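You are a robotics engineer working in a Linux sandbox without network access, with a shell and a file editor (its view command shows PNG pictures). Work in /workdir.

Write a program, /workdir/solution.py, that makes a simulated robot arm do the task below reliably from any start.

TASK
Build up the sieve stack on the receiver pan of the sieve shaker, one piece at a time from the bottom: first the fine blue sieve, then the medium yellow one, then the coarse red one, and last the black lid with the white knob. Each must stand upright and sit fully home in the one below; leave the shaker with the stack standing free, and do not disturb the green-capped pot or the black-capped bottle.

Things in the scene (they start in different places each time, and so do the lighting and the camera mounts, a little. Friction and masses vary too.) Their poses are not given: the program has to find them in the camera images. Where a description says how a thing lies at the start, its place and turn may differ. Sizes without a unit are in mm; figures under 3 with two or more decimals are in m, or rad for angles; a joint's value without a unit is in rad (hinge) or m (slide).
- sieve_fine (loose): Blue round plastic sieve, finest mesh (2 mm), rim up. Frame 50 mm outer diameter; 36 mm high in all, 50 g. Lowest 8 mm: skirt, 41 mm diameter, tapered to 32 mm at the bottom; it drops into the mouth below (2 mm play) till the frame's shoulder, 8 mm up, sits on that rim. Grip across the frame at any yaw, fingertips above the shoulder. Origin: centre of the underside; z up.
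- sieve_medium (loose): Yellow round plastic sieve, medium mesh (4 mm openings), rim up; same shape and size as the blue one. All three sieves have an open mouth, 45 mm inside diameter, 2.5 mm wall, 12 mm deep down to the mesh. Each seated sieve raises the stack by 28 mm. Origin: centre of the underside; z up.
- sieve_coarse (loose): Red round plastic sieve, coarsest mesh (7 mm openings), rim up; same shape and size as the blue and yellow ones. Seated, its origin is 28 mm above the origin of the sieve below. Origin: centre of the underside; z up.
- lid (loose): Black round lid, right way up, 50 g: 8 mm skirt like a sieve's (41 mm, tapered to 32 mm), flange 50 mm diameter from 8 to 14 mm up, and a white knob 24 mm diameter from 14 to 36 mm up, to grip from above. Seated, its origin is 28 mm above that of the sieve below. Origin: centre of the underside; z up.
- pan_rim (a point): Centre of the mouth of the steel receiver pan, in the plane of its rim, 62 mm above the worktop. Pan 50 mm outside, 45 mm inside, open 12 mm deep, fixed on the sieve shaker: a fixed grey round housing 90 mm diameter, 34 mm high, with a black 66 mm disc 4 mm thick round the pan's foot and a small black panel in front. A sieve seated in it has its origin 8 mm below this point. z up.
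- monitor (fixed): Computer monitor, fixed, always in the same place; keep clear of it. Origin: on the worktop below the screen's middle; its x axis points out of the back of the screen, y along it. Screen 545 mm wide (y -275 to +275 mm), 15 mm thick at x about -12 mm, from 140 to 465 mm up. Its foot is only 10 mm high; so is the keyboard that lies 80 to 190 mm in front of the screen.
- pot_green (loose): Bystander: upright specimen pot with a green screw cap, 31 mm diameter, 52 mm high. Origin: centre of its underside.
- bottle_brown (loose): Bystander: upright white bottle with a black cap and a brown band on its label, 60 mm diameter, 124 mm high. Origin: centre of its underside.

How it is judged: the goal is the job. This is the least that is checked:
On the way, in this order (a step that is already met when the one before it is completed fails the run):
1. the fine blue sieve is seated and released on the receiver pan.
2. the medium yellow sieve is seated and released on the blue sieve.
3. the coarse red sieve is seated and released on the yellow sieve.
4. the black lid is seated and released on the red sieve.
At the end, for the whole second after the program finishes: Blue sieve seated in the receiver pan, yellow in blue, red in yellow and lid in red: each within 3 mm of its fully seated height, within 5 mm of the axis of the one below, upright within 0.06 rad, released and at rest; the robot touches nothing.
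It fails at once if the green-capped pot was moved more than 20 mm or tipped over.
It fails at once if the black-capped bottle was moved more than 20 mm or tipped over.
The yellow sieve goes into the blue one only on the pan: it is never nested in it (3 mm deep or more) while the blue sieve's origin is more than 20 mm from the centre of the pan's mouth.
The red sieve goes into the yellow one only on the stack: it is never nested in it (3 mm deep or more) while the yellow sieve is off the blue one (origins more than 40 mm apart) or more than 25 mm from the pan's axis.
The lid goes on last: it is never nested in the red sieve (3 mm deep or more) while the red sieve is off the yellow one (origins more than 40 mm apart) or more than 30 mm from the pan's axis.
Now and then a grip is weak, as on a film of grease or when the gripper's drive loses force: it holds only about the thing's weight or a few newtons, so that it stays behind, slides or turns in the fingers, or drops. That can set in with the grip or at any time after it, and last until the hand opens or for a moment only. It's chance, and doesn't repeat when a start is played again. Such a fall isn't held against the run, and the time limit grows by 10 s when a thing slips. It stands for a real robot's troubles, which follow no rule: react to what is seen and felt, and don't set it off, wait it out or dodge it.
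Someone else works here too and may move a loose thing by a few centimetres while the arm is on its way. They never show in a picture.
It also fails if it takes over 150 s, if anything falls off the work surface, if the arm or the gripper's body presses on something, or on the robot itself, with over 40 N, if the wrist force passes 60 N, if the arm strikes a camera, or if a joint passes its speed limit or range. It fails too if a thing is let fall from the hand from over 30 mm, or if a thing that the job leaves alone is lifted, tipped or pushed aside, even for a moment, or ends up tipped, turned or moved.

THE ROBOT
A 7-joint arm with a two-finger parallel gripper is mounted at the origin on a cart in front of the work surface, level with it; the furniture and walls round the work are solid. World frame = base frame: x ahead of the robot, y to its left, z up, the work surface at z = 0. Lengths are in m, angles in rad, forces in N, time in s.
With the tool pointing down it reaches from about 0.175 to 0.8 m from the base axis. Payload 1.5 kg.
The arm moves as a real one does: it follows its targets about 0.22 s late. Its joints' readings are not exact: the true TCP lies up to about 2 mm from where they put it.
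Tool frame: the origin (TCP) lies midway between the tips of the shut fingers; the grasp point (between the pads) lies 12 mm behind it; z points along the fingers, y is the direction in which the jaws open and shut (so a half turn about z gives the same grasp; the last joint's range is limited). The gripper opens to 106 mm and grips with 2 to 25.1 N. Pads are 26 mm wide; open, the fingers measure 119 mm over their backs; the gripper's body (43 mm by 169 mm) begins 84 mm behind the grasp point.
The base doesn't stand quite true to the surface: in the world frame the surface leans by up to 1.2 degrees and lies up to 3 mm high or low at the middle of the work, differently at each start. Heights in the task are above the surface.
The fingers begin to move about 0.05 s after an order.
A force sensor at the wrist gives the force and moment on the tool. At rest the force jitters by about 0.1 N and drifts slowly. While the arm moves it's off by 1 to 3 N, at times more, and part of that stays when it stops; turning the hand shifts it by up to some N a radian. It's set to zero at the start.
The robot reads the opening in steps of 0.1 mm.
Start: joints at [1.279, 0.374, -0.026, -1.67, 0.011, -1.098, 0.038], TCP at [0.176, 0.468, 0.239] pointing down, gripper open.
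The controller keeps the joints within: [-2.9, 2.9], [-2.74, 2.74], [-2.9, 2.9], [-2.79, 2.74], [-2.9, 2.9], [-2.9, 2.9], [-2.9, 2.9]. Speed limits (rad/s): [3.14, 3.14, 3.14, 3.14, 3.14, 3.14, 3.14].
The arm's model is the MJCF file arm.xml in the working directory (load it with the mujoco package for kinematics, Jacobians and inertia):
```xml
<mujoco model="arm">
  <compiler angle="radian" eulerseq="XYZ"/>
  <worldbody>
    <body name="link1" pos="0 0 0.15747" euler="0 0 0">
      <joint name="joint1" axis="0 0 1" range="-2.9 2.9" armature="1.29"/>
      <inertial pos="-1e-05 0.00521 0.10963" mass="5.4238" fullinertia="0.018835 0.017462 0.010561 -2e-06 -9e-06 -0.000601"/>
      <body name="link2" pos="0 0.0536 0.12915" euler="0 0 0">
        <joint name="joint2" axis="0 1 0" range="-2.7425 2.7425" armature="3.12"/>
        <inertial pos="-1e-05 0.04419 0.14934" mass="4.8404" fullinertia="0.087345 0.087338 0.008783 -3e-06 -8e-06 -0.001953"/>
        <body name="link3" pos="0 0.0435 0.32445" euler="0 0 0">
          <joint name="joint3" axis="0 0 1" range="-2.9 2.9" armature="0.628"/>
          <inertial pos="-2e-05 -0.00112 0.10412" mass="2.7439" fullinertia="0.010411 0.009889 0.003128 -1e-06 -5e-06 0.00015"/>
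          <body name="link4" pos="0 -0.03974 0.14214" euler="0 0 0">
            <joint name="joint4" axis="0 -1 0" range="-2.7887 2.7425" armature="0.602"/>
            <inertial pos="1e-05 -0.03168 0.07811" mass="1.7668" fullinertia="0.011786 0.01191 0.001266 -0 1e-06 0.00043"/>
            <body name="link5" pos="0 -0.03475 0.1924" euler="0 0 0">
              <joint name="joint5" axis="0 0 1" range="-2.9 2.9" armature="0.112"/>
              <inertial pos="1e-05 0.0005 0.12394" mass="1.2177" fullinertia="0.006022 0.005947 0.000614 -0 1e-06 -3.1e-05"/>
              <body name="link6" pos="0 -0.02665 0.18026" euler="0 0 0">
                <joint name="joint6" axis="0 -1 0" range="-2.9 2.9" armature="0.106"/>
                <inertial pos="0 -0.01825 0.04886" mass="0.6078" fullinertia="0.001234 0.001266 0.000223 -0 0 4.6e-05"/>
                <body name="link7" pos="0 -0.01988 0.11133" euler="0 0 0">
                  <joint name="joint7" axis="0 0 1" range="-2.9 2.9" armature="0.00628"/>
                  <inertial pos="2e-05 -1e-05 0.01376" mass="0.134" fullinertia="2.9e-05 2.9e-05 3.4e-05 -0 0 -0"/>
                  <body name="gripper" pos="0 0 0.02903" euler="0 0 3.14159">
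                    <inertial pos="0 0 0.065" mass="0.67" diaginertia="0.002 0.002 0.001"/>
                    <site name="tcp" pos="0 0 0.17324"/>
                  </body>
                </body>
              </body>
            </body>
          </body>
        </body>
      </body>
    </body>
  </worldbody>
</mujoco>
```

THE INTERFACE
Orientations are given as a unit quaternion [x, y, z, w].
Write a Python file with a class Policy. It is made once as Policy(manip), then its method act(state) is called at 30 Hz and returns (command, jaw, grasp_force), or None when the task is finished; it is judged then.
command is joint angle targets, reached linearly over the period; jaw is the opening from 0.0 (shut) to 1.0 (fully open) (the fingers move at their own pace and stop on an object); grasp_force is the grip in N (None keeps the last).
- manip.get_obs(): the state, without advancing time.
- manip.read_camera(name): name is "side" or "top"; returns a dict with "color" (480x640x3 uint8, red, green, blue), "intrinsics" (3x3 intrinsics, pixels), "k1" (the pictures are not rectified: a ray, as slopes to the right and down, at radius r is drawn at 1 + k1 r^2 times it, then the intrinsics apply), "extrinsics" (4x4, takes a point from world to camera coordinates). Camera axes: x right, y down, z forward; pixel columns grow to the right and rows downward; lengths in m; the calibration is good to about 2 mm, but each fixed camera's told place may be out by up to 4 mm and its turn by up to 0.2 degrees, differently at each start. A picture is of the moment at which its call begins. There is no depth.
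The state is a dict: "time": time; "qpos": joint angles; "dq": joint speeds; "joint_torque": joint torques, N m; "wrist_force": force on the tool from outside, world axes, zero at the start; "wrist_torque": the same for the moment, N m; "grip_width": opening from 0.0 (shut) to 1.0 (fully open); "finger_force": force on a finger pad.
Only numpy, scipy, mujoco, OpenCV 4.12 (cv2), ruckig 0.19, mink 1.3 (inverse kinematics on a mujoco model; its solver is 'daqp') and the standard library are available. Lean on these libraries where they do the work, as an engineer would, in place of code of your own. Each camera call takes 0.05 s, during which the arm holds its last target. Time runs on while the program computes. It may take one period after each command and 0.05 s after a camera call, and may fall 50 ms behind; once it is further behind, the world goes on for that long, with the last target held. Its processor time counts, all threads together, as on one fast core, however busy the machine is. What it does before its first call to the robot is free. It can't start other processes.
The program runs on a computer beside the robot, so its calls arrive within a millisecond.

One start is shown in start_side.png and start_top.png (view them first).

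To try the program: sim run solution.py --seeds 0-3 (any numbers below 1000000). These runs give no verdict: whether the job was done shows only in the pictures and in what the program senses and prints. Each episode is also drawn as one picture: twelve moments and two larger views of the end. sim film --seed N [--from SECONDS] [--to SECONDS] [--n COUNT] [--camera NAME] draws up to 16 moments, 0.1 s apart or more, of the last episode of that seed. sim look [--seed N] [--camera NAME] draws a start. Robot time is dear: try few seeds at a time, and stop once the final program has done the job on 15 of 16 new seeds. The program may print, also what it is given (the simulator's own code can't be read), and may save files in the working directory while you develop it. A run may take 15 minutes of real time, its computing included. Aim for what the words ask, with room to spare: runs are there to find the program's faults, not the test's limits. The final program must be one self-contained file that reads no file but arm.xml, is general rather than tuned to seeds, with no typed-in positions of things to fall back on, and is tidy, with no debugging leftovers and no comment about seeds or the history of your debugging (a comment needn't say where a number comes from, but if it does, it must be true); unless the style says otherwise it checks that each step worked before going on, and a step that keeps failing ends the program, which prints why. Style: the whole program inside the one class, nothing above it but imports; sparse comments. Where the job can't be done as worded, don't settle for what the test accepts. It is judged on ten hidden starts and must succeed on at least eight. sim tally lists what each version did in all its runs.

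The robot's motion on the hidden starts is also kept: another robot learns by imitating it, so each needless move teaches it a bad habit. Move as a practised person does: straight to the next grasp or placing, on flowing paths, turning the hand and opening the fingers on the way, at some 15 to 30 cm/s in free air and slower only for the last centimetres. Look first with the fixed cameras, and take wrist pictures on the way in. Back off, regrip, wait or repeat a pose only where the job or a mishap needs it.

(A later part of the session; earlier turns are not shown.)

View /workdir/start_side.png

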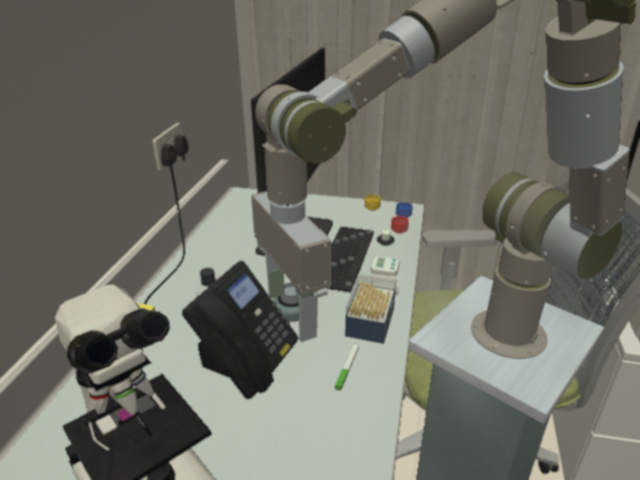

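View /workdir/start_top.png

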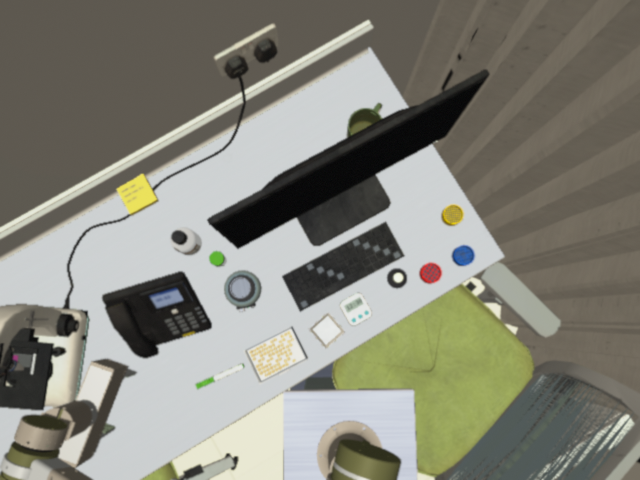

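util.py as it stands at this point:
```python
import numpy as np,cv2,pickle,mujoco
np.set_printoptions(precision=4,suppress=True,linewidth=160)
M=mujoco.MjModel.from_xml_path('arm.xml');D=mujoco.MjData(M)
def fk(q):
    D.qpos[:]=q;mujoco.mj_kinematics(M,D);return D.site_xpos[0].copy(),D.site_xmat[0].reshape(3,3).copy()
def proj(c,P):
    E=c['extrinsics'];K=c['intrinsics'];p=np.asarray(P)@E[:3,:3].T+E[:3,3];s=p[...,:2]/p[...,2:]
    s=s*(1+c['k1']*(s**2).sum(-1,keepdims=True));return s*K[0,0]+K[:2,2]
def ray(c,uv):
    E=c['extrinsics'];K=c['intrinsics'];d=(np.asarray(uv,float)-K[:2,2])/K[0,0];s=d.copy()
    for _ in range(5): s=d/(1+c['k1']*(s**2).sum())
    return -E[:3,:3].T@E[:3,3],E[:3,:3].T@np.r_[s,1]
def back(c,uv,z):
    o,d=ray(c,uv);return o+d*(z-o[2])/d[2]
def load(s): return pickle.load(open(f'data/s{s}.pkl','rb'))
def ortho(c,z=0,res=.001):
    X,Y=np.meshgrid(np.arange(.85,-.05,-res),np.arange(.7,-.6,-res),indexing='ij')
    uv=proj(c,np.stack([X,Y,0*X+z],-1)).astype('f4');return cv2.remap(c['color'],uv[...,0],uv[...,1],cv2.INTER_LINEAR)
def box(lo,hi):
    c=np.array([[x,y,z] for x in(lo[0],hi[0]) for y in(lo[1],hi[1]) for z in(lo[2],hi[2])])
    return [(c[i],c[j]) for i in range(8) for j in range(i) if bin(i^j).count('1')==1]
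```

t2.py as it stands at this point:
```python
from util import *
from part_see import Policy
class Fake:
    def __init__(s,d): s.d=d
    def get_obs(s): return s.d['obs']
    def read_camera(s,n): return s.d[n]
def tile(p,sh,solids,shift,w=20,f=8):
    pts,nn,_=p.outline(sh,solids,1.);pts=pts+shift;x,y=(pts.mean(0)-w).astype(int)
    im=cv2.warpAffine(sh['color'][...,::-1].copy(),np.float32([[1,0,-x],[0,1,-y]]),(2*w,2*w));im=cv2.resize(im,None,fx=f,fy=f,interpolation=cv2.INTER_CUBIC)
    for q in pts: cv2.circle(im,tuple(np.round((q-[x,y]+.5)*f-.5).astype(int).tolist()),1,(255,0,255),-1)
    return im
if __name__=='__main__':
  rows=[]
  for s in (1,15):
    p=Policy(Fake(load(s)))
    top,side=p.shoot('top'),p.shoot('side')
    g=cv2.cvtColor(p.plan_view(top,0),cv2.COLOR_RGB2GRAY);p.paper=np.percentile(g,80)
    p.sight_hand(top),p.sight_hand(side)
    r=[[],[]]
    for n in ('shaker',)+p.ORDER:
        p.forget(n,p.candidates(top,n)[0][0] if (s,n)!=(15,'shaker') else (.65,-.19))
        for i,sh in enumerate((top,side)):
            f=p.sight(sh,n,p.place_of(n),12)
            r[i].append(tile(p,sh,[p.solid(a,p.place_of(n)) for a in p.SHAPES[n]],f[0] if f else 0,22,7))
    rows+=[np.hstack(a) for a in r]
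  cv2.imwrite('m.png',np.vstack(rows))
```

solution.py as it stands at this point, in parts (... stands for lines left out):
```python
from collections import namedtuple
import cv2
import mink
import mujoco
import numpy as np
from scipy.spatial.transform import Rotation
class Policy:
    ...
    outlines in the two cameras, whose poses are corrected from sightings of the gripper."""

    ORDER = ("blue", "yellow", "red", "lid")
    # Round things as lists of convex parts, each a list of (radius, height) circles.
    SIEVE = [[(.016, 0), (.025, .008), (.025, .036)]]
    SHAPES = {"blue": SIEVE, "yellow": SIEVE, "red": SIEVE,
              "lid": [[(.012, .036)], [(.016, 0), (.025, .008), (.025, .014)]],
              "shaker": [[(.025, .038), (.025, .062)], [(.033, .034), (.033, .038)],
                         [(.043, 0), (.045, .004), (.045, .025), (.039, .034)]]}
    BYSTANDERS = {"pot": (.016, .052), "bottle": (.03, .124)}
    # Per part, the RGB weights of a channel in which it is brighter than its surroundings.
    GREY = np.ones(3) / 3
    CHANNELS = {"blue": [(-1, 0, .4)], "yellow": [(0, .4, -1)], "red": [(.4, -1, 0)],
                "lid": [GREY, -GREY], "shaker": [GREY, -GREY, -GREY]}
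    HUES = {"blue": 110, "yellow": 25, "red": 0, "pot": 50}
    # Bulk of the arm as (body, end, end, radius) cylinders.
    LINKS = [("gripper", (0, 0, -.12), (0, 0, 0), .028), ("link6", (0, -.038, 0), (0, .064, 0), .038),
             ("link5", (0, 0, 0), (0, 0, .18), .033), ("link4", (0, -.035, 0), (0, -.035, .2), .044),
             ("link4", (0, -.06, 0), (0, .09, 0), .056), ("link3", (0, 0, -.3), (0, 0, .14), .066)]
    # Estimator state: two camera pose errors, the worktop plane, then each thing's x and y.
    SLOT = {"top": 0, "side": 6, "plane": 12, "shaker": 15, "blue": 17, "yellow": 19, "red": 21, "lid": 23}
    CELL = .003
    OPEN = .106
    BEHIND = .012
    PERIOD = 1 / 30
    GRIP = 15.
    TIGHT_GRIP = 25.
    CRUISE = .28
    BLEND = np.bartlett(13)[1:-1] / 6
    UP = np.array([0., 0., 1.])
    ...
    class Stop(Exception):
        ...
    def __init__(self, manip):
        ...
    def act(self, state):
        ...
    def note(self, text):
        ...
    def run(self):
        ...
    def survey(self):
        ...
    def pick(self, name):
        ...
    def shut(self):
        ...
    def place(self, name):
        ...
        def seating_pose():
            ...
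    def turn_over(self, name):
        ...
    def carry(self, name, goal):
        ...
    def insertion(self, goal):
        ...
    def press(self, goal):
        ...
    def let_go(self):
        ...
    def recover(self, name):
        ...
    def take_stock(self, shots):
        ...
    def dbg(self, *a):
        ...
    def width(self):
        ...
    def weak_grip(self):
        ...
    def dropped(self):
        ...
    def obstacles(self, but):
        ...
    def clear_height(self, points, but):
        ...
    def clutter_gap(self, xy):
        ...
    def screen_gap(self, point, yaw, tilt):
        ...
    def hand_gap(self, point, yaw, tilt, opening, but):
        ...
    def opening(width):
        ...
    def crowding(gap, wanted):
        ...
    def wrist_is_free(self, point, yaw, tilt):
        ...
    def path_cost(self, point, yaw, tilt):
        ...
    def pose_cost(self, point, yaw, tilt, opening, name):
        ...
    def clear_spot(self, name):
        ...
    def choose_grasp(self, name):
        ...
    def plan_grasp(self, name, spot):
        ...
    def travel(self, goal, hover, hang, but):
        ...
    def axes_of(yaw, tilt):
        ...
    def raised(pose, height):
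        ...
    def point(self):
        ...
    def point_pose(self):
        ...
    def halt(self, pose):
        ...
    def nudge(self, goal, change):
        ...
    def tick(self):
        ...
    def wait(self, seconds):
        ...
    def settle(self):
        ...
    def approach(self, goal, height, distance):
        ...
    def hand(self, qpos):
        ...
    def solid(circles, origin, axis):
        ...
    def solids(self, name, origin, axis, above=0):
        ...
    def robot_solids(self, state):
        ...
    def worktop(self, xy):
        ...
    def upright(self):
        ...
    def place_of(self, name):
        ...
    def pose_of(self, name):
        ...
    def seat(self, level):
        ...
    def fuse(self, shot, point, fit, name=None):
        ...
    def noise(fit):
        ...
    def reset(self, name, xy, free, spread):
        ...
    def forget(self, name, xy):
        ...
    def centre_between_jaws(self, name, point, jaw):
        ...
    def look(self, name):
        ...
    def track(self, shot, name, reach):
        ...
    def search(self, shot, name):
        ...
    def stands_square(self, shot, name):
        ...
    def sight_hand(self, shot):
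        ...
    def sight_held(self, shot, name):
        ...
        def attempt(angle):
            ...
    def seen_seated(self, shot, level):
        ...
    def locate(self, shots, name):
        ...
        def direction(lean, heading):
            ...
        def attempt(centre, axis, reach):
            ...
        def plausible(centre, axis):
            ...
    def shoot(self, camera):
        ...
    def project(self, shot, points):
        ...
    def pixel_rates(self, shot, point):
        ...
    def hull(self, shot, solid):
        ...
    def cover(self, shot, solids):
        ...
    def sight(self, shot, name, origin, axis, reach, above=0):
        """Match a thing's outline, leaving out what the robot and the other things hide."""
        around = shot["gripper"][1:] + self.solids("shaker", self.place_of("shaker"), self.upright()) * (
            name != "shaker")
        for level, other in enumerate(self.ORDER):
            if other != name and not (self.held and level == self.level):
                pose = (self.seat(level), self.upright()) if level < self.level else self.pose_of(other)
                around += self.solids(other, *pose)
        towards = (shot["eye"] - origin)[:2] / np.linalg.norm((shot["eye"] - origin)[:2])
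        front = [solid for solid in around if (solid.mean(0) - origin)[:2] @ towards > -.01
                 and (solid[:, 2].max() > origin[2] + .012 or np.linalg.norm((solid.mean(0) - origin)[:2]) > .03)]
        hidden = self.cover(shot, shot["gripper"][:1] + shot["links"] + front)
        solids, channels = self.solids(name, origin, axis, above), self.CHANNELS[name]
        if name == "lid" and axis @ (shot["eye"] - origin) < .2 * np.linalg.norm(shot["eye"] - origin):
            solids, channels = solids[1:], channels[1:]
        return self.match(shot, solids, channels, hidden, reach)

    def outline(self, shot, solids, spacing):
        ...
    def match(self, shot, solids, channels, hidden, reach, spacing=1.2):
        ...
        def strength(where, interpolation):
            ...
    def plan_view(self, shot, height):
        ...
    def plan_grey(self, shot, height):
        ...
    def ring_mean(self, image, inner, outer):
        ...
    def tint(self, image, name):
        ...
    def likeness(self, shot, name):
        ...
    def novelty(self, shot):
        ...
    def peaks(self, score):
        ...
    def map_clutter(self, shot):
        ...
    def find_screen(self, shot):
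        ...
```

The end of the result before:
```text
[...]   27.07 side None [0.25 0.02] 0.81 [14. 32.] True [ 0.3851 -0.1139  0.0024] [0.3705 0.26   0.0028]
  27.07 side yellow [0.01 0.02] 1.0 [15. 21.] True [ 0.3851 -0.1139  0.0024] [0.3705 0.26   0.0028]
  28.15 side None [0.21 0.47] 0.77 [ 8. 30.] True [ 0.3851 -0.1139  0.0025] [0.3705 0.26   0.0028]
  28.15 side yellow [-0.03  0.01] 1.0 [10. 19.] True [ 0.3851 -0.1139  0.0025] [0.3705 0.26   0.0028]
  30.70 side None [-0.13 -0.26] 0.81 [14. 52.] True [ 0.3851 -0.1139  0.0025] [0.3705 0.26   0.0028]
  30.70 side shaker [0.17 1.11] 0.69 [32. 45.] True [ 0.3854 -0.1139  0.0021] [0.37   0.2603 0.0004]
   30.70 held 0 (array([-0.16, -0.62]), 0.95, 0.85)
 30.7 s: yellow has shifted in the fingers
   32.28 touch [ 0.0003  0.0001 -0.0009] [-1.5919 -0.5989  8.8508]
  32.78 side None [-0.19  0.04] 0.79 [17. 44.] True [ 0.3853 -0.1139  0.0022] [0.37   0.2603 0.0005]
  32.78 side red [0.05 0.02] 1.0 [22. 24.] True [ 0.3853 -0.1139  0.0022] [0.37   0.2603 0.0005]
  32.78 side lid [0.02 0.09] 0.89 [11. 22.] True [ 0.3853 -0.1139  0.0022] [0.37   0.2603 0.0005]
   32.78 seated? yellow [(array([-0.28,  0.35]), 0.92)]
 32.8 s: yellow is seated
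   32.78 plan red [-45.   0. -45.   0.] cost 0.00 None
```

```bash
cd /workdir; python - <<'E'
s=open('solution.py').read()
def R(a,b):
    global s
    assert a in s,a
    s=s.replace(a,b)
R('''              "shaker": [[(.025, .038), (.025, .062)], [(.033, .034), (.033, .038)],
                         [(.043, 0), (.045, .004), (.045, .025), (.039, .034)]]}''','''              "pan": [[(.025, .038), (.025, .062)]],
              "shaker": [[(.033, .034), (.033, .038)], [(.043, 0), (.045, .004), (.045, .025), (.039, .034)]]}''')
R('"shaker": [GREY, -GREY, -GREY]','"shaker": [-GREY, -GREY]')
R('''        around = shot["gripper"][1:] + self.solids("shaker", self.place_of("shaker"), self.upright()) * (
            name != "shaker")
''','''        around = shot["gripper"][1:]
        for fixture in ("pan",) if name == "shaker" else ("pan", "shaker"):
            around += self.solids(fixture, self.place_of("shaker"), self.upright())
''')
open('solution.py','w').write(s)
E
python - <<'E'
from util import *
from t2 import Fake
from solution import Policy
for s in range(16):
    d=load(s);p=Policy(Fake(d));p.state=d['obs'];p.survey()
    print(s,p.place_of('shaker'),[ (f.shift.round(2),round(float(f.share),2)) if f else None for f in [p.sight(p.shoot(c),'shaker',p.place_of('shaker'),p.upright(),3) for c in('top','side')]])
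E
python mk.py solution.py 1 && sim run dev.py --seeds 8 | grep -v "is seated\|seated?\|held 0"; python mk.py solution.py 2 && sim run dev.py --seeds 13-16 | grep -v "is seated\|seated?\|held 0"
```

```text
0 [ 0.5643 -0.1907 -0.0016] [(array([-0.13,  0.06]), 0.93), (array([-0.08, -0.07]), 0.99)]
1 [0.3486 0.2444 0.0036] [(array([-0.07,  0.07]), 0.9), (array([0.24, 0.21]), 0.77)]
2 [ 0.6028 -0.2091 -0.0042] [(array([-0.17,  0.05]), 0.94), (array([-0.12, -0.09]), 1.0)]
3 [ 0.3516  0.2402 -0.0037] [(array([ 0.03, -0.16]), 0.9), (array([-0.15, -0.26]), 0.77)]
4 [ 0.626  -0.213   0.0022] [(array([0.1 , 0.08]), 0.94), (array([-0.05,  0.01]), 0.96)]
5 [0.3469 0.2594 0.0019] [(array([-0.  ,  0.11]), 0.9), (array([ 0.2, -0.5]), 0.64)]
6 [ 0.5764 -0.2252  0.0011] [(array([-0.1 , -0.02]), 0.92), (array([ 0.12, -0.02]), 0.91)]
7 [0.3841 0.2478 0.0007] [(array([-0.02,  0.04]), 0.89), (array([ 0.17, -1.17]), 0.68)]
8 [ 0.5829 -0.2156 -0.0004] [(array([-0.05,  0.  ]), 0.9), (array([ 0.01, -0.04]), 0.89)]
9 [0.3721 0.2595 0.0008] [(array([0.09, 0.21]), 0.89), (array([-0.01,  0.86]), 0.47)]
10 [ 0.6442 -0.2022 -0.0021] [(array([0.02, 0.02]), 0.93), (array([-0.12,  0.09]), 0.95)]
11 [ 0.5732 -0.253  -0.0003] [(array([0.05, 0.06]), 0.93), (array([-0.03, -0.15]), 0.97)]
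12 [ 0.4079  0.2479 -0.0006] [(array([ 0.13, -0.04]), 0.9), (array([0.1 , 0.33]), 0.62)]
13 [0.3585 0.2271 0.002 ] [(array([-0.18,  0.01]), 0.9), (array([0.1 , 0.12]), 0.8)]
14 [ 0.3719  0.2333 -0.0015] [(array([ 0.03, -0.1 ]), 0.9), (array([ 0.02, -0.15]), 0.96)]
15 [ 0.64   -0.19   -0.0039] [(array([-0.21, -0.03]), 0.94), (array([-0.12, -0.07]), 0.97)]
seed 8: ran (71.68 s, 2.88 s of it while the program computed)
  peaks (forces smoothed over 0.04 s; joint_speed as a share of its limit): {'wrist_N': 6.98, 'joint_speed': 0.54}; upsets: ['sieve_fine was moved 16 mm at 2.7 s']
  printed:
       0.00 plan blue [-15.   0. -33.   0.] cost 0.20 None
       2.86 search found blue [0.0092 0.013  0.    ] 1.0
       2.86 look blue False True False
      2.9 s: blue has moved 16 mm
       2.86 plan blue [  3.   0. -15.   0.] cost 0.40 None
       4.99 TEST DROP [ 0.4534 -0.1964  0.0269]
       5.06 pad 0.1 w 50.6 [ 0.4525 -0.196   0.0281]
      5.3 s: blue: slipped from the hand
       5.86 plan blue [  2.   0. -16.   0.] cost 0.36 None
       7.67 pad 15.0 w 49.6 [ 0.4541 -0.1946  0.0276]
       10.12 touch [ 0.0003 -0.0002 -0.0002] [-1.1786  0.6734  4.5577]
       10.62 plan yellow [-40.   0. -46.   0.] cost 0.08 None
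       15.76 touch [ 0.0005 -0.0003 -0.0008] [-0.7672  0.4416  5.9043]
       16.26 plan red [-40.   0. -46.   0.] cost 0.27 None
       21.09 touch [ 0.0003 -0.0003 -0.0004] [-0.8017  0.4111  4.4171]
       21.59 plan lid [-52.   0. -52.   0.] cost 0.00 None
       26.32 pad 8.4 w 23.6 [0.4097 0.1222 0.1208]
       26.36 pad 5.0 w 23.8 [0.4138 0.1142 0.1232]
       26.39 pad 25.2 w 23.4 [0.4179 0.1063 0.1256]
       27.19 TEST DROP [ 0.5205 -0.0932  0.1848]
       27.26 pad 0.0 w 24.1 [ 0.5247 -0.1012  0.187 ]
     27.5 s: lid: slipped from the hand
       29.84 locate lid [(0.75, array([ 0.546, -0.143,  0.023]), array([-0., -0., -1.])), (0.75, array([ 0.546, -0.143,  0.023]), array([-0.  , -0.05, -1.  ])), (0.53, array([ 0.546, -0.143,  0.031]), array([0., 0., 1.]))]
     29.8 s: lid lies at [ 0.546 -0.143  0.037], 180 degrees from upright
       29.84 plan lid [ 15.   0. -30.   0.] cost 16.62 [ 0.454  -0.211   0.0011]
       33.82 pad 15.0 w 48.7 [ 0.5463 -0.1432  0.0287]
     37.1 s: lid: turned over after a fall
       40.10 locate lid [(0.92, array([ 0.455, -0.212,  0.023]), array([-0.05, -0.  , -1.  ])), (0.92, array([ 0.455, -0.212,  0.023]), array([-0.05, -0.  , -1.  ])), (0.59, array([ 0.455, -0.212,  0.029]), array([0., 0., 1.]))]
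     40.1 s: lid lies at [ 0.455 -0.212  0.037], 177 degrees from upright
       40.10 plan lid [-30.  16.   0. -48.] cost 11.25 [ 0.454  -0.211   0.0011]
     47.9 s: lid: turned over after a fall
       51.72 locate lid [(0.89, array([ 0.455, -0.217,  0.022]), array([-0.03, -0.88, -0.48])), (0.86, array([ 0.455, -0.217,  0.021]), array([-0.07, -0.85, -0.52])), (0.87, array([ 0.455, -0.217,  0.021]), array([-0.07, -0.85, -0.52]))]
     51.7 s: lid lies at [ 0.455 -0.204  0.028], 119 degrees from upright
       51.72 plan lid [ -2.  16.   0. -48.] cost 4.13 [ 0.454  -0.211   0.0011]
     59.1 s: lid: turned over after a fall
       62.89 locate lid [(0.76, array([ 0.455, -0.199,  0.015]), array([0.  , 0.05, 1.  ])), (0.76, array([ 0.455, -0.199,  0.015]), array([-0.05,  0.  ,  1.  ])), (0.51, array([ 0.453, -0.196,  0.022]), array([-0.37,  0.38,  0.85]))]
     62.9 s: lid lies at [ 0.455 -0.199  0.001], 3 degrees from upright
       62.89 plan lid [-54.   0. -54.   0.] cost 0.00 None
       69.22 touch [ 0.0004 -0.0002 -0.0009] [-0.8751  1.2277  5.9035]
    log 0.06810
seed 8 drawn, picture: /workdir/pics/film_44_8.png
1 run
seed 13: stopped at 10.64 s: the force at the wrist passed 60 N (10.64 s, 0.61 s of it while the program computed)
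  peaks (forces smoothed over 0.04 s; joint_speed as a share of its limit): {'wrist_N': 62.56, 'joint_speed': 0.26}; upsets: ['sieve_fine was moved 32 mm at 2.2 s']
  printed:
       0.00 plan blue [-39.   0. -45.   0.] cost 0.04 None
       2.62 search found blue [-0.0173 -0.0272 -0.0002] 1.0
       2.62 look blue False True True
      2.6 s: blue has moved 33 mm
       2.62 plan blue [-44.   0. -44.   0.] cost 0.01 None
       6.18 TEST DROP [0.3692 0.1177 0.1121]
       6.25 pad 0.4 w 50.9 [0.3684 0.127  0.1133]
      6.5 s: blue: slipped from the hand
       8.53 locate blue [(0.85, array([0.343, 0.158, 0.026]), array([ 0.05, -0.5 ,  0.86])), (0.84, array([0.343, 0.158, 0.026]), array([ 0.05, -0.5 ,  0.86])), (0.51, array([0.343, 0.157, 0.029]), array([-0.09,  0.37,  0.93]))]
      8.5 s: blue lies at [0.342 0.169 0.009], 30 degrees from upright
       8.53 plan blue [  6.  16.  15. -14.] cost 7.70 None
       8.53 plan blue [  6.  -8. -15.  -8.] cost 4.24 [ 0.379 -0.106  0.   ]
     10.6 s: blue: the hand met something on the way
seed 14: ran (65.27 s, 1.13 s of it while the program computed)
  peaks (forces smoothed over 0.04 s; joint_speed as a share of its limit): {'wrist_N': 8.31, 'joint_speed': 0.56}
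  printed:
       0.00 plan blue [-75.   0. -63.   0.] cost 0.38 None
       5.47 TEST DROP [ 0.4887 -0.2928  0.0721]
       5.54 pad 0.3 w 50.9 [ 0.4882 -0.2892  0.076 ]
      5.7 s: blue: slipped from the hand
       6.34 search found blue [ 0.0185 -0.0049  0.0001] 0.7714285714285715
       8.06 locate blue [(0.82, array([ 0.503, -0.293,  0.025]), array([ 0.36, -0.93,  0.  ])), (0.69, array([ 0.504, -0.295,  0.027]), array([-0.33,  0.9 , -0.29])), (0.61, array([ 0.503, -0.294,  0.024]), array([-0.1 ,  0.28,  0.95]))]
      8.1 s: blue lies at [ 0.496 -0.275  0.025], 90 degrees from upright
       8.06 plan blue [  21.   48. -165.  -42.] cost 1008.90 None
       8.06 plan blue [ 21.   8.   0. -48.] cost 3.87 [ 0.514  -0.283   0.0008]
       11.75 pad 15.0 w 50.3 [ 0.5058 -0.3001  0.0264]
     15.3 s: blue: turned over after a fall
       16.42 plan blue [-30.   0. -36.   0.] cost 0.13 None
       23.52 touch [ 0.0002  0.0002 -0.0013] [-1.9481 -0.3479  9.2452]
       24.02 plan yellow [-42.   0. -42.   0.] cost 0.01 None
       29.78 TEST DROP [0.3731 0.2068 0.145 ]
       29.85 pad 0.4 w 50.9 [0.3723 0.2128 0.1449]
     29.9 s: yellow has shifted in the fingers
       30.10 touch [ 0.0001 -0.0018  0.0224] None
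     30.1 s: yellow: slipped from the hand
       32.18 locate yellow [(0.71, array([0.369, 0.237, 0.104]), array([-0., -0., -1.])), (0.69, array([0.369, 0.237, 0.101]), array([0., 0., 1.])), (0.6, array([0.369, 0.238, 0.101]), array([-0.1 , -0.27,  0.96]))]
     32.2 s: yellow lies at [0.369 0.237 0.124], 180 degrees from upright
       32.18 plan yellow [  0.  40.  15. -32.] cost 12.05 [ 0.547  -0.187   0.0023]
       36.08 pad 15.0 w 50.2 [0.3688 0.2369 0.1118]
     39.9 s: yellow: turned over after a fall
       40.98 search found yellow [ 0.0151 -0.0574  0.0004] 0.9473684210526315
       40.98 plan yellow [-21.   0. -33.   0.] cost 0.22 None
       46.40 pad 8.4 w 48.8 [0.3761 0.2194 0.1459]
       46.43 pad 3.9 w 48.9 [0.3745 0.2229 0.1451]
       46.52 pad 25.0 w 48.7 [0.3732 0.2256 0.1438]
       47.45 touch [0.0004 0.     0.0025] [-1.1637 -0.9234  8.2815]
       47.95 plan red [-45.   0. -45.   0.] cost 0.01 None
       51.12 pad 15.0 w 50.0 [ 0.4375 -0.1705  0.0293]
       54.67 touch [ 0.0003  0.0002 -0.0014] [-1.7893 -0.546   8.3963]
       55.17 plan lid [-45.  12. -45.  12.] cost 0.72 None
       62.82 touch [ 0.0008  0.0005 -0.0025] [-1.887  -0.4792  7.3497]
    log 0.08184
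seed 15: ran (54.17 s, 1.3 s of it while the program computed)
  peaks (forces smoothed over 0.04 s; joint_speed as a share of its limit): {'wrist_N': 6.89, 'joint_speed': 0.52}
  printed:
       0.00 plan blue [-45.   9. -57.   9.] cost 0.61 None
       4.40 pad 8.4 w 48.8 [ 0.3954 -0.1663  0.023 ]
       4.43 pad 2.8 w 48.9 [ 0.3954 -0.1663  0.0229]
       4.80 pad 0.0 w 47.3 [ 0.3934 -0.1659  0.038 ]
      4.8 s: blue: slipped from the hand
       5.43 plan blue [-53.   9. -59.   9.] cost 0.54 None
       7.25 pad 15.0 w 49.6 [ 0.3956 -0.1665  0.0229]
       10.17 touch [ 0.0008 -0.0003 -0.0008] [-0.9228  0.5466  5.9087]
       10.67 plan yellow [-59.   9. -59.   9.] cost 0.54 None
       15.50 touch [ 0.0003 -0.0001 -0.0011] [-0.8892  0.4559  3.9709]
       16.00 plan red [-71.   9. -65.   9.] cost 0.60 None
       17.92 hand side (array([-0.25, -1.33]), 0.72) True
       21.27 TEST DROP [0.5087 0.0304 0.1313]
       21.33 pad 0.5 w 50.9 [0.5134 0.0226 0.1329]
     21.5 s: red: slipped from the hand
       24.12 locate red [(0.59, array([ 0.502, -0.077,  0.029]), array([-0.31, -0.95,  0.05])), (0.43, array([ 0.499, -0.073,  0.033]), array([0.31, 0.95, 0.  ])), (0.36, array([ 0.501, -0.08 ,  0.03 ]), array([-0., -0., -1.]))]
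     24.1 s: red lies at [ 0.509 -0.058  0.028], 87 degrees from upright
       24.12 plan red [-198.  -40.  -60.   47.] cost 8.40 None
       24.12 plan red [-18.  32.  15. -24.] cost 3.92 [ 0.517  -0.199  -0.0065]
       26.45 hand side (array([-0.19,  2.09]), 0.56) False
       27.57 pad 15.0 w 50.3 [ 0.5004 -0.0837  0.0296]
     31.3 s: red: turned over after a fall
       32.43 plan red [-27.   9. -51.   9.] cost 0.84 None
       38.17 touch [ 0.0004  0.0001 -0.0009] [-2.2042  0.6334  7.2101]
       38.67 plan lid [-45.   9. -51.   9.] cost 0.62 None
       42.90 TEST DROP [ 0.6338 -0.1939  0.1964]
       42.97 pad 0.0 w 24.2 [ 0.6346 -0.1933  0.1948]
       43.17 touch [ 0.0002 -0.0012  0.0187] None
     43.2 s: lid: slipped from the hand
       45.72 locate lid [(0.49, array([ 0.636, -0.188,  0.145]), array([0., 0., 1.])), (0.47, array([ 0.632, -0.184,  0.15 ]), array([ 0.15, -0.22,  0.96])), (0.33, array([ 0.631, -0.184,  0.158]), array([-0.26,  0.52,  0.81]))]
     45.7 s: lid lies at [ 0.636 -0.188  0.131], 0 degrees from upright
       45.72 plan lid [-54.   9. -54.   9.] cost 0.53 None
       49.60 pad 15.0 w 23.4 [ 0.6361 -0.1887  0.1647]
       51.72 touch [ 0.0007 -0.0003 -0.0024] [-1.3439  0.7689  5.815 ]
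    log 0.07580
seed 16: ran (39.18 s, 0.58 s of it while the program computed)
  peaks (forces smoothed over 0.04 s; joint_speed as a share of its limit): {'wrist_N': 23.13, 'joint_speed': 0.27}; upsets: ['sieve_fine was moved 20 mm at 2.9 s']
  printed:
       0.00 plan blue [-15.   0. -33.   0.] cost 0.29 None
       3.33 search found blue [ 0.0196 -0.0041  0.    ] 1.0
       3.33 look blue False True False
      3.3 s: blue has moved 20 mm
       3.33 plan blue [-33.   0. -39.   0.] cost 0.46 None
       7.17 TEST DROP [0.4359 0.0006 0.1102]
       7.23 pad 0.0 w 49.6 [0.4339 0.0096 0.1107]
      7.4 s: blue: slipped from the hand
       9.65 locate blue [(0.78, array([0.433, 0.042, 0.035]), array([0., 0., 1.])), (0.75, array([0.433, 0.042, 0.038]), array([-0., -0., -1.])), (0.45, array([0.429, 0.045, 0.034]), array([ 0.39, -0.28,  0.88]))]
      9.7 s: blue lies at [0.433 0.042 0.015], 0 degrees from upright
       9.65 plan blue [-54.   0. -48.   0.] cost 0.81 None
       12.58 pad 15.0 w 49.9 [0.4329 0.0426 0.0423]
       15.17 touch [0.0003 0.0001 0.0007] [-1.74   -0.6316  8.6875]
       15.67 plan yellow [-48.   0. -48.   0.] cost 0.00 None
       22.05 touch [0.0003 0.0002 0.0002] [-1.7814 -0.5739  7.5499]
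       22.55 plan red [-48.   6. -48.   6.] cost 0.34 None
       28.83 TEST DROP [0.382  0.2475 0.1703]
       28.90 pad 0.0 w 50.0 [0.3813 0.2479 0.1679]
       29.07 pad 4.3 w 48.1 [0.3805 0.2494 0.1596]
       29.10 pad 22.6 w 45.7 [0.3802 0.2495 0.1581]
       29.17 pad 27.7 w 45.3 [0.3819 0.2503 0.1582]
       29.20 touch [0.0032 0.0007 0.0173] [-4.7121 -2.2274 24.902 ]
       29.35 plan lid [-48.   0. -48.   0.] cost 0.00 None
       32.95 pad 15.0 w 23.4 [ 0.4209 -0.2254  0.037 ]
       36.73 touch [ 0.0004  0.0002 -0.0011] [-1.3876 -0.4233  7.0689]
    log 0.06980
seed 13 drawn, picture: /workdir/pics/film_48_13.png
seed 14 drawn, picture: /workdir/pics/film_48_14.png
seed 15 drawn, picture: /workdir/pics/film_48_15.png
seed 16 drawn, picture: /workdir/pics/film_48_16.png
4 run
```

```bash
cd /workdir; sim film --seed 13 --from 8.5 --to 10.6 --n 4 --camera top; sim film --seed 13 --from 9.9 --to 10.6 --n 4 --camera side; python - <<'E'
from util import *
d=load(13)
a=cv2.resize(d['top']['color'][250:400,190:390,::-1],None,fx=4,fy=4,interpolation=cv2.INTER_CUBIC)
b=cv2.resize(d['side']['color'][210:360,250:450,::-1],None,fx=4,fy=4,interpolation=cv2.INTER_CUBIC)
for im,c,o in((a,d['top'],(190,250)),(b,d['side'],(250,210))):
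    cv2.circle(im,tuple(((proj(c,[.343,.158,.026])-o)*4).astype(int).tolist()),30,(0,0,255))
cv2.imwrite('m.png',np.hstack([a,b]))
E
ls -t pics | head -2
```

View /workdir/m.png

View /workdir/pics/film_48_13.png

```text
picture: /workdir/pics/part_0_13.png
picture: /workdir/pics/part_1_13.png
part_1_13.png
part_0_13.png
```

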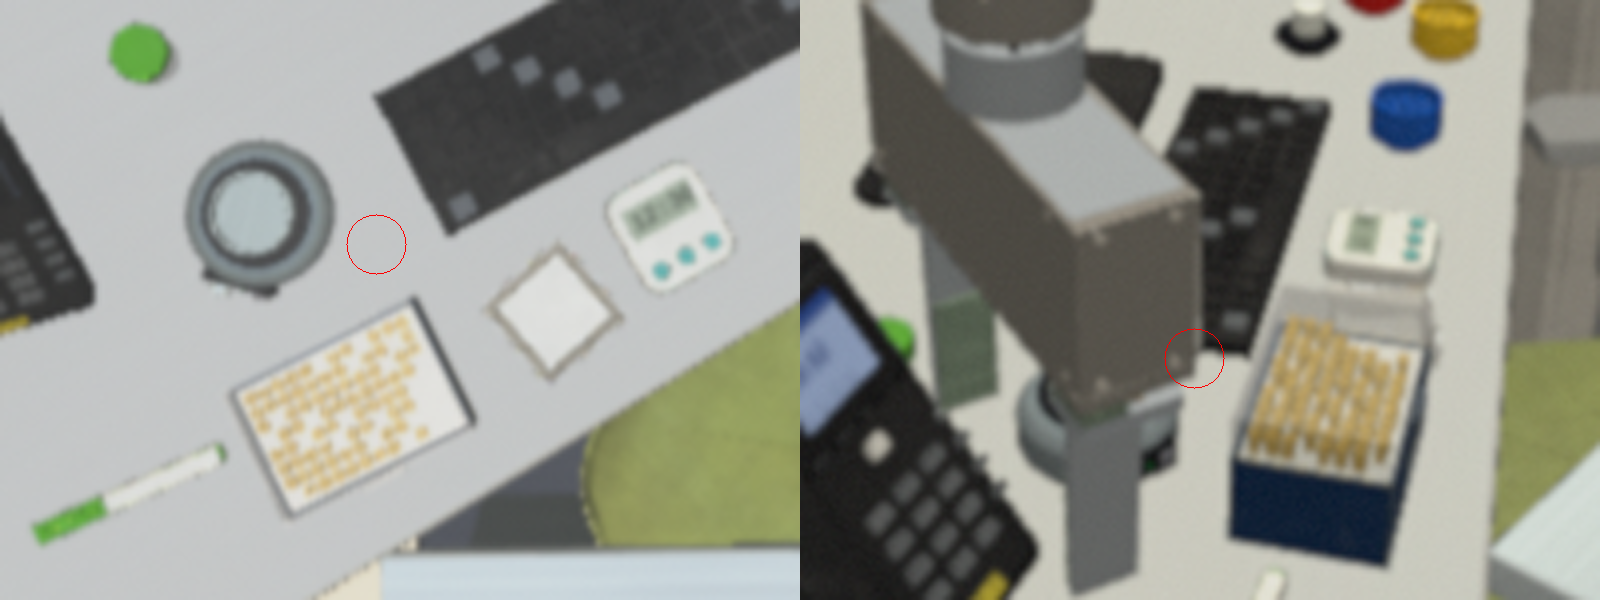

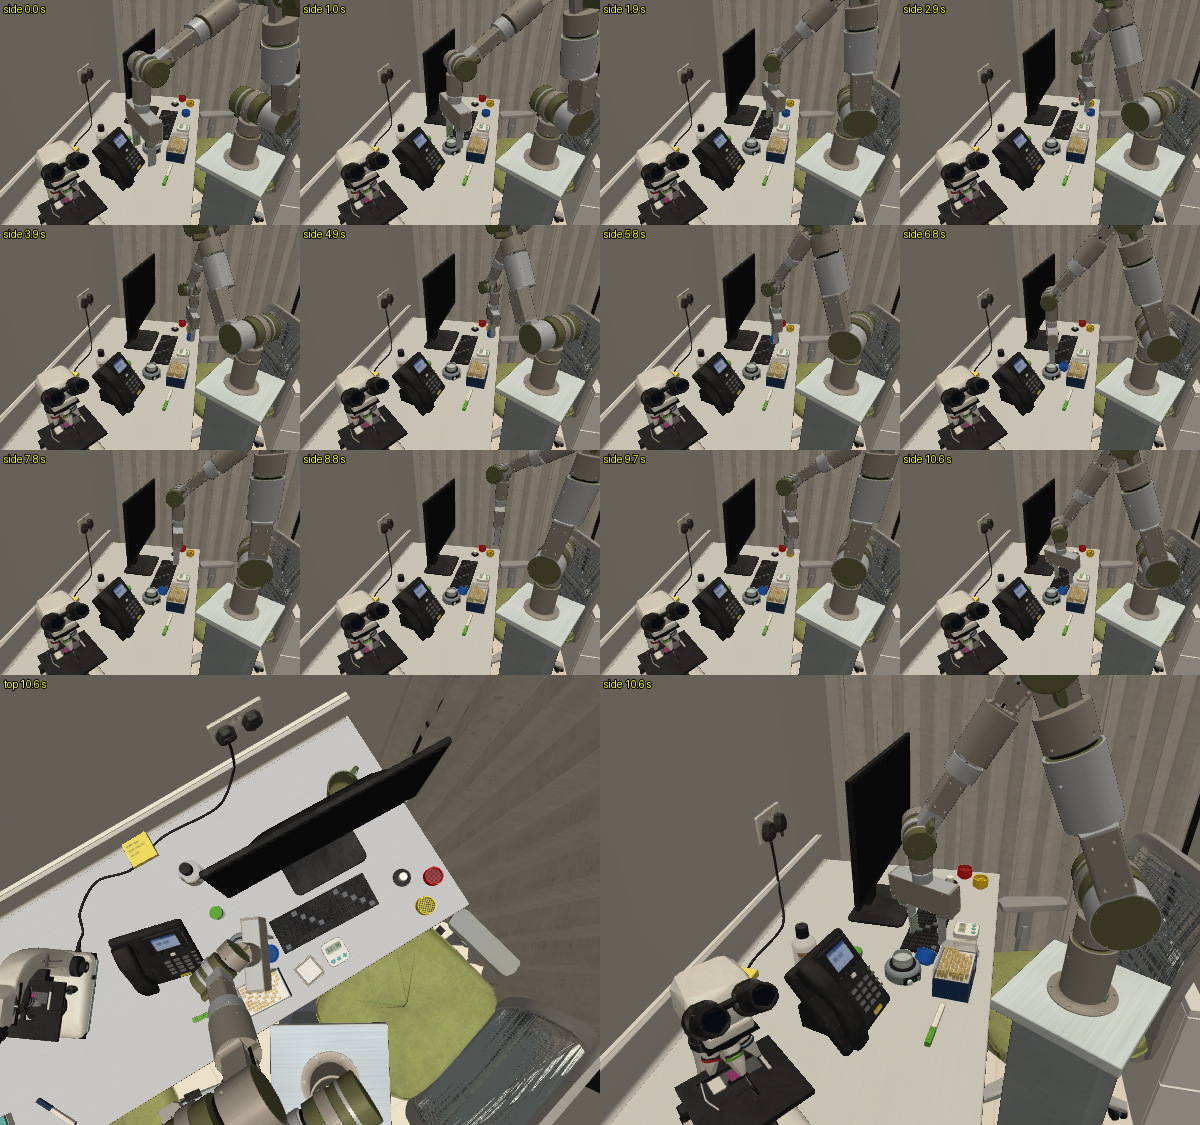

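```bash
cd /workdir; python - <<'E'
from util import *
from t2 import Fake
from solution import Policy
d=load(13);c=d['side']
def px(x,y): return (250+(x-800)/4,210+y/4)
b=back(c,px(1232,537),0);print(b,[ (z,proj(c,b+[0,0,z]).round(1)) for z in(.04,.06,.08)],px(1232,455),px(1237,400))
def tri(a,b):
    o1,d1=ray(d['top'],a);o2,d2=ray(c,b);t=np.linalg.lstsq(np.c_[d1,-d2],o2-o1,rcond=None)[0];return o1+t[0]*d1,o2+t[1]*d2
T=lambda x,y:(190+x/4,250+y/4)
print(tri(T(415,298),px(1285,287)));print(tri(T(415,298),px(1285,320)));print(tri(T(660,215),px(1362,232)))
ims=[]
for s in (6,13,10,1):
    d=load(s);p=Policy(Fake(d));p.state=d['obs'];p.survey();top=p.first
    v=p.plan_view(top,.02).astype(float);ref=np.median(v[np.abs(v.mean(-1)/p.paper-1)<.05],0)
    bare=np.abs(v/ref-1).max(-1)<.12
    ims.append(np.hstack([v[::-1,::-1,::-1],np.dstack([bare[::-1,::-1]*255]*3),np.dstack([(p.clutter>0)[::-1,::-1]*255]*3)]))
cv2.imwrite('m.png',cv2.resize(np.vstack(ims).astype('u1'),None,fx=1.4,fy=1.4))
E
```

View /workdir/m.png

```text
[0.2524 0.2348 0.    ] [(0.04, array([358.6, 329.8])), (0.06, array([358.9, 322.3])), (0.08, array([359.2, 314.7]))] (358.0, 323.75) (359.25, 310.0)
(array([0.3121, 0.1315, 0.0775]), array([0.3052, 0.1266, 0.0774]))
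(array([0.3114, 0.1329, 0.056 ]), array([0.3035, 0.1273, 0.0559]))
(array([ 0.3582, -0.0155,  0.0168]), array([ 0.3534, -0.0187,  0.0169]))
```

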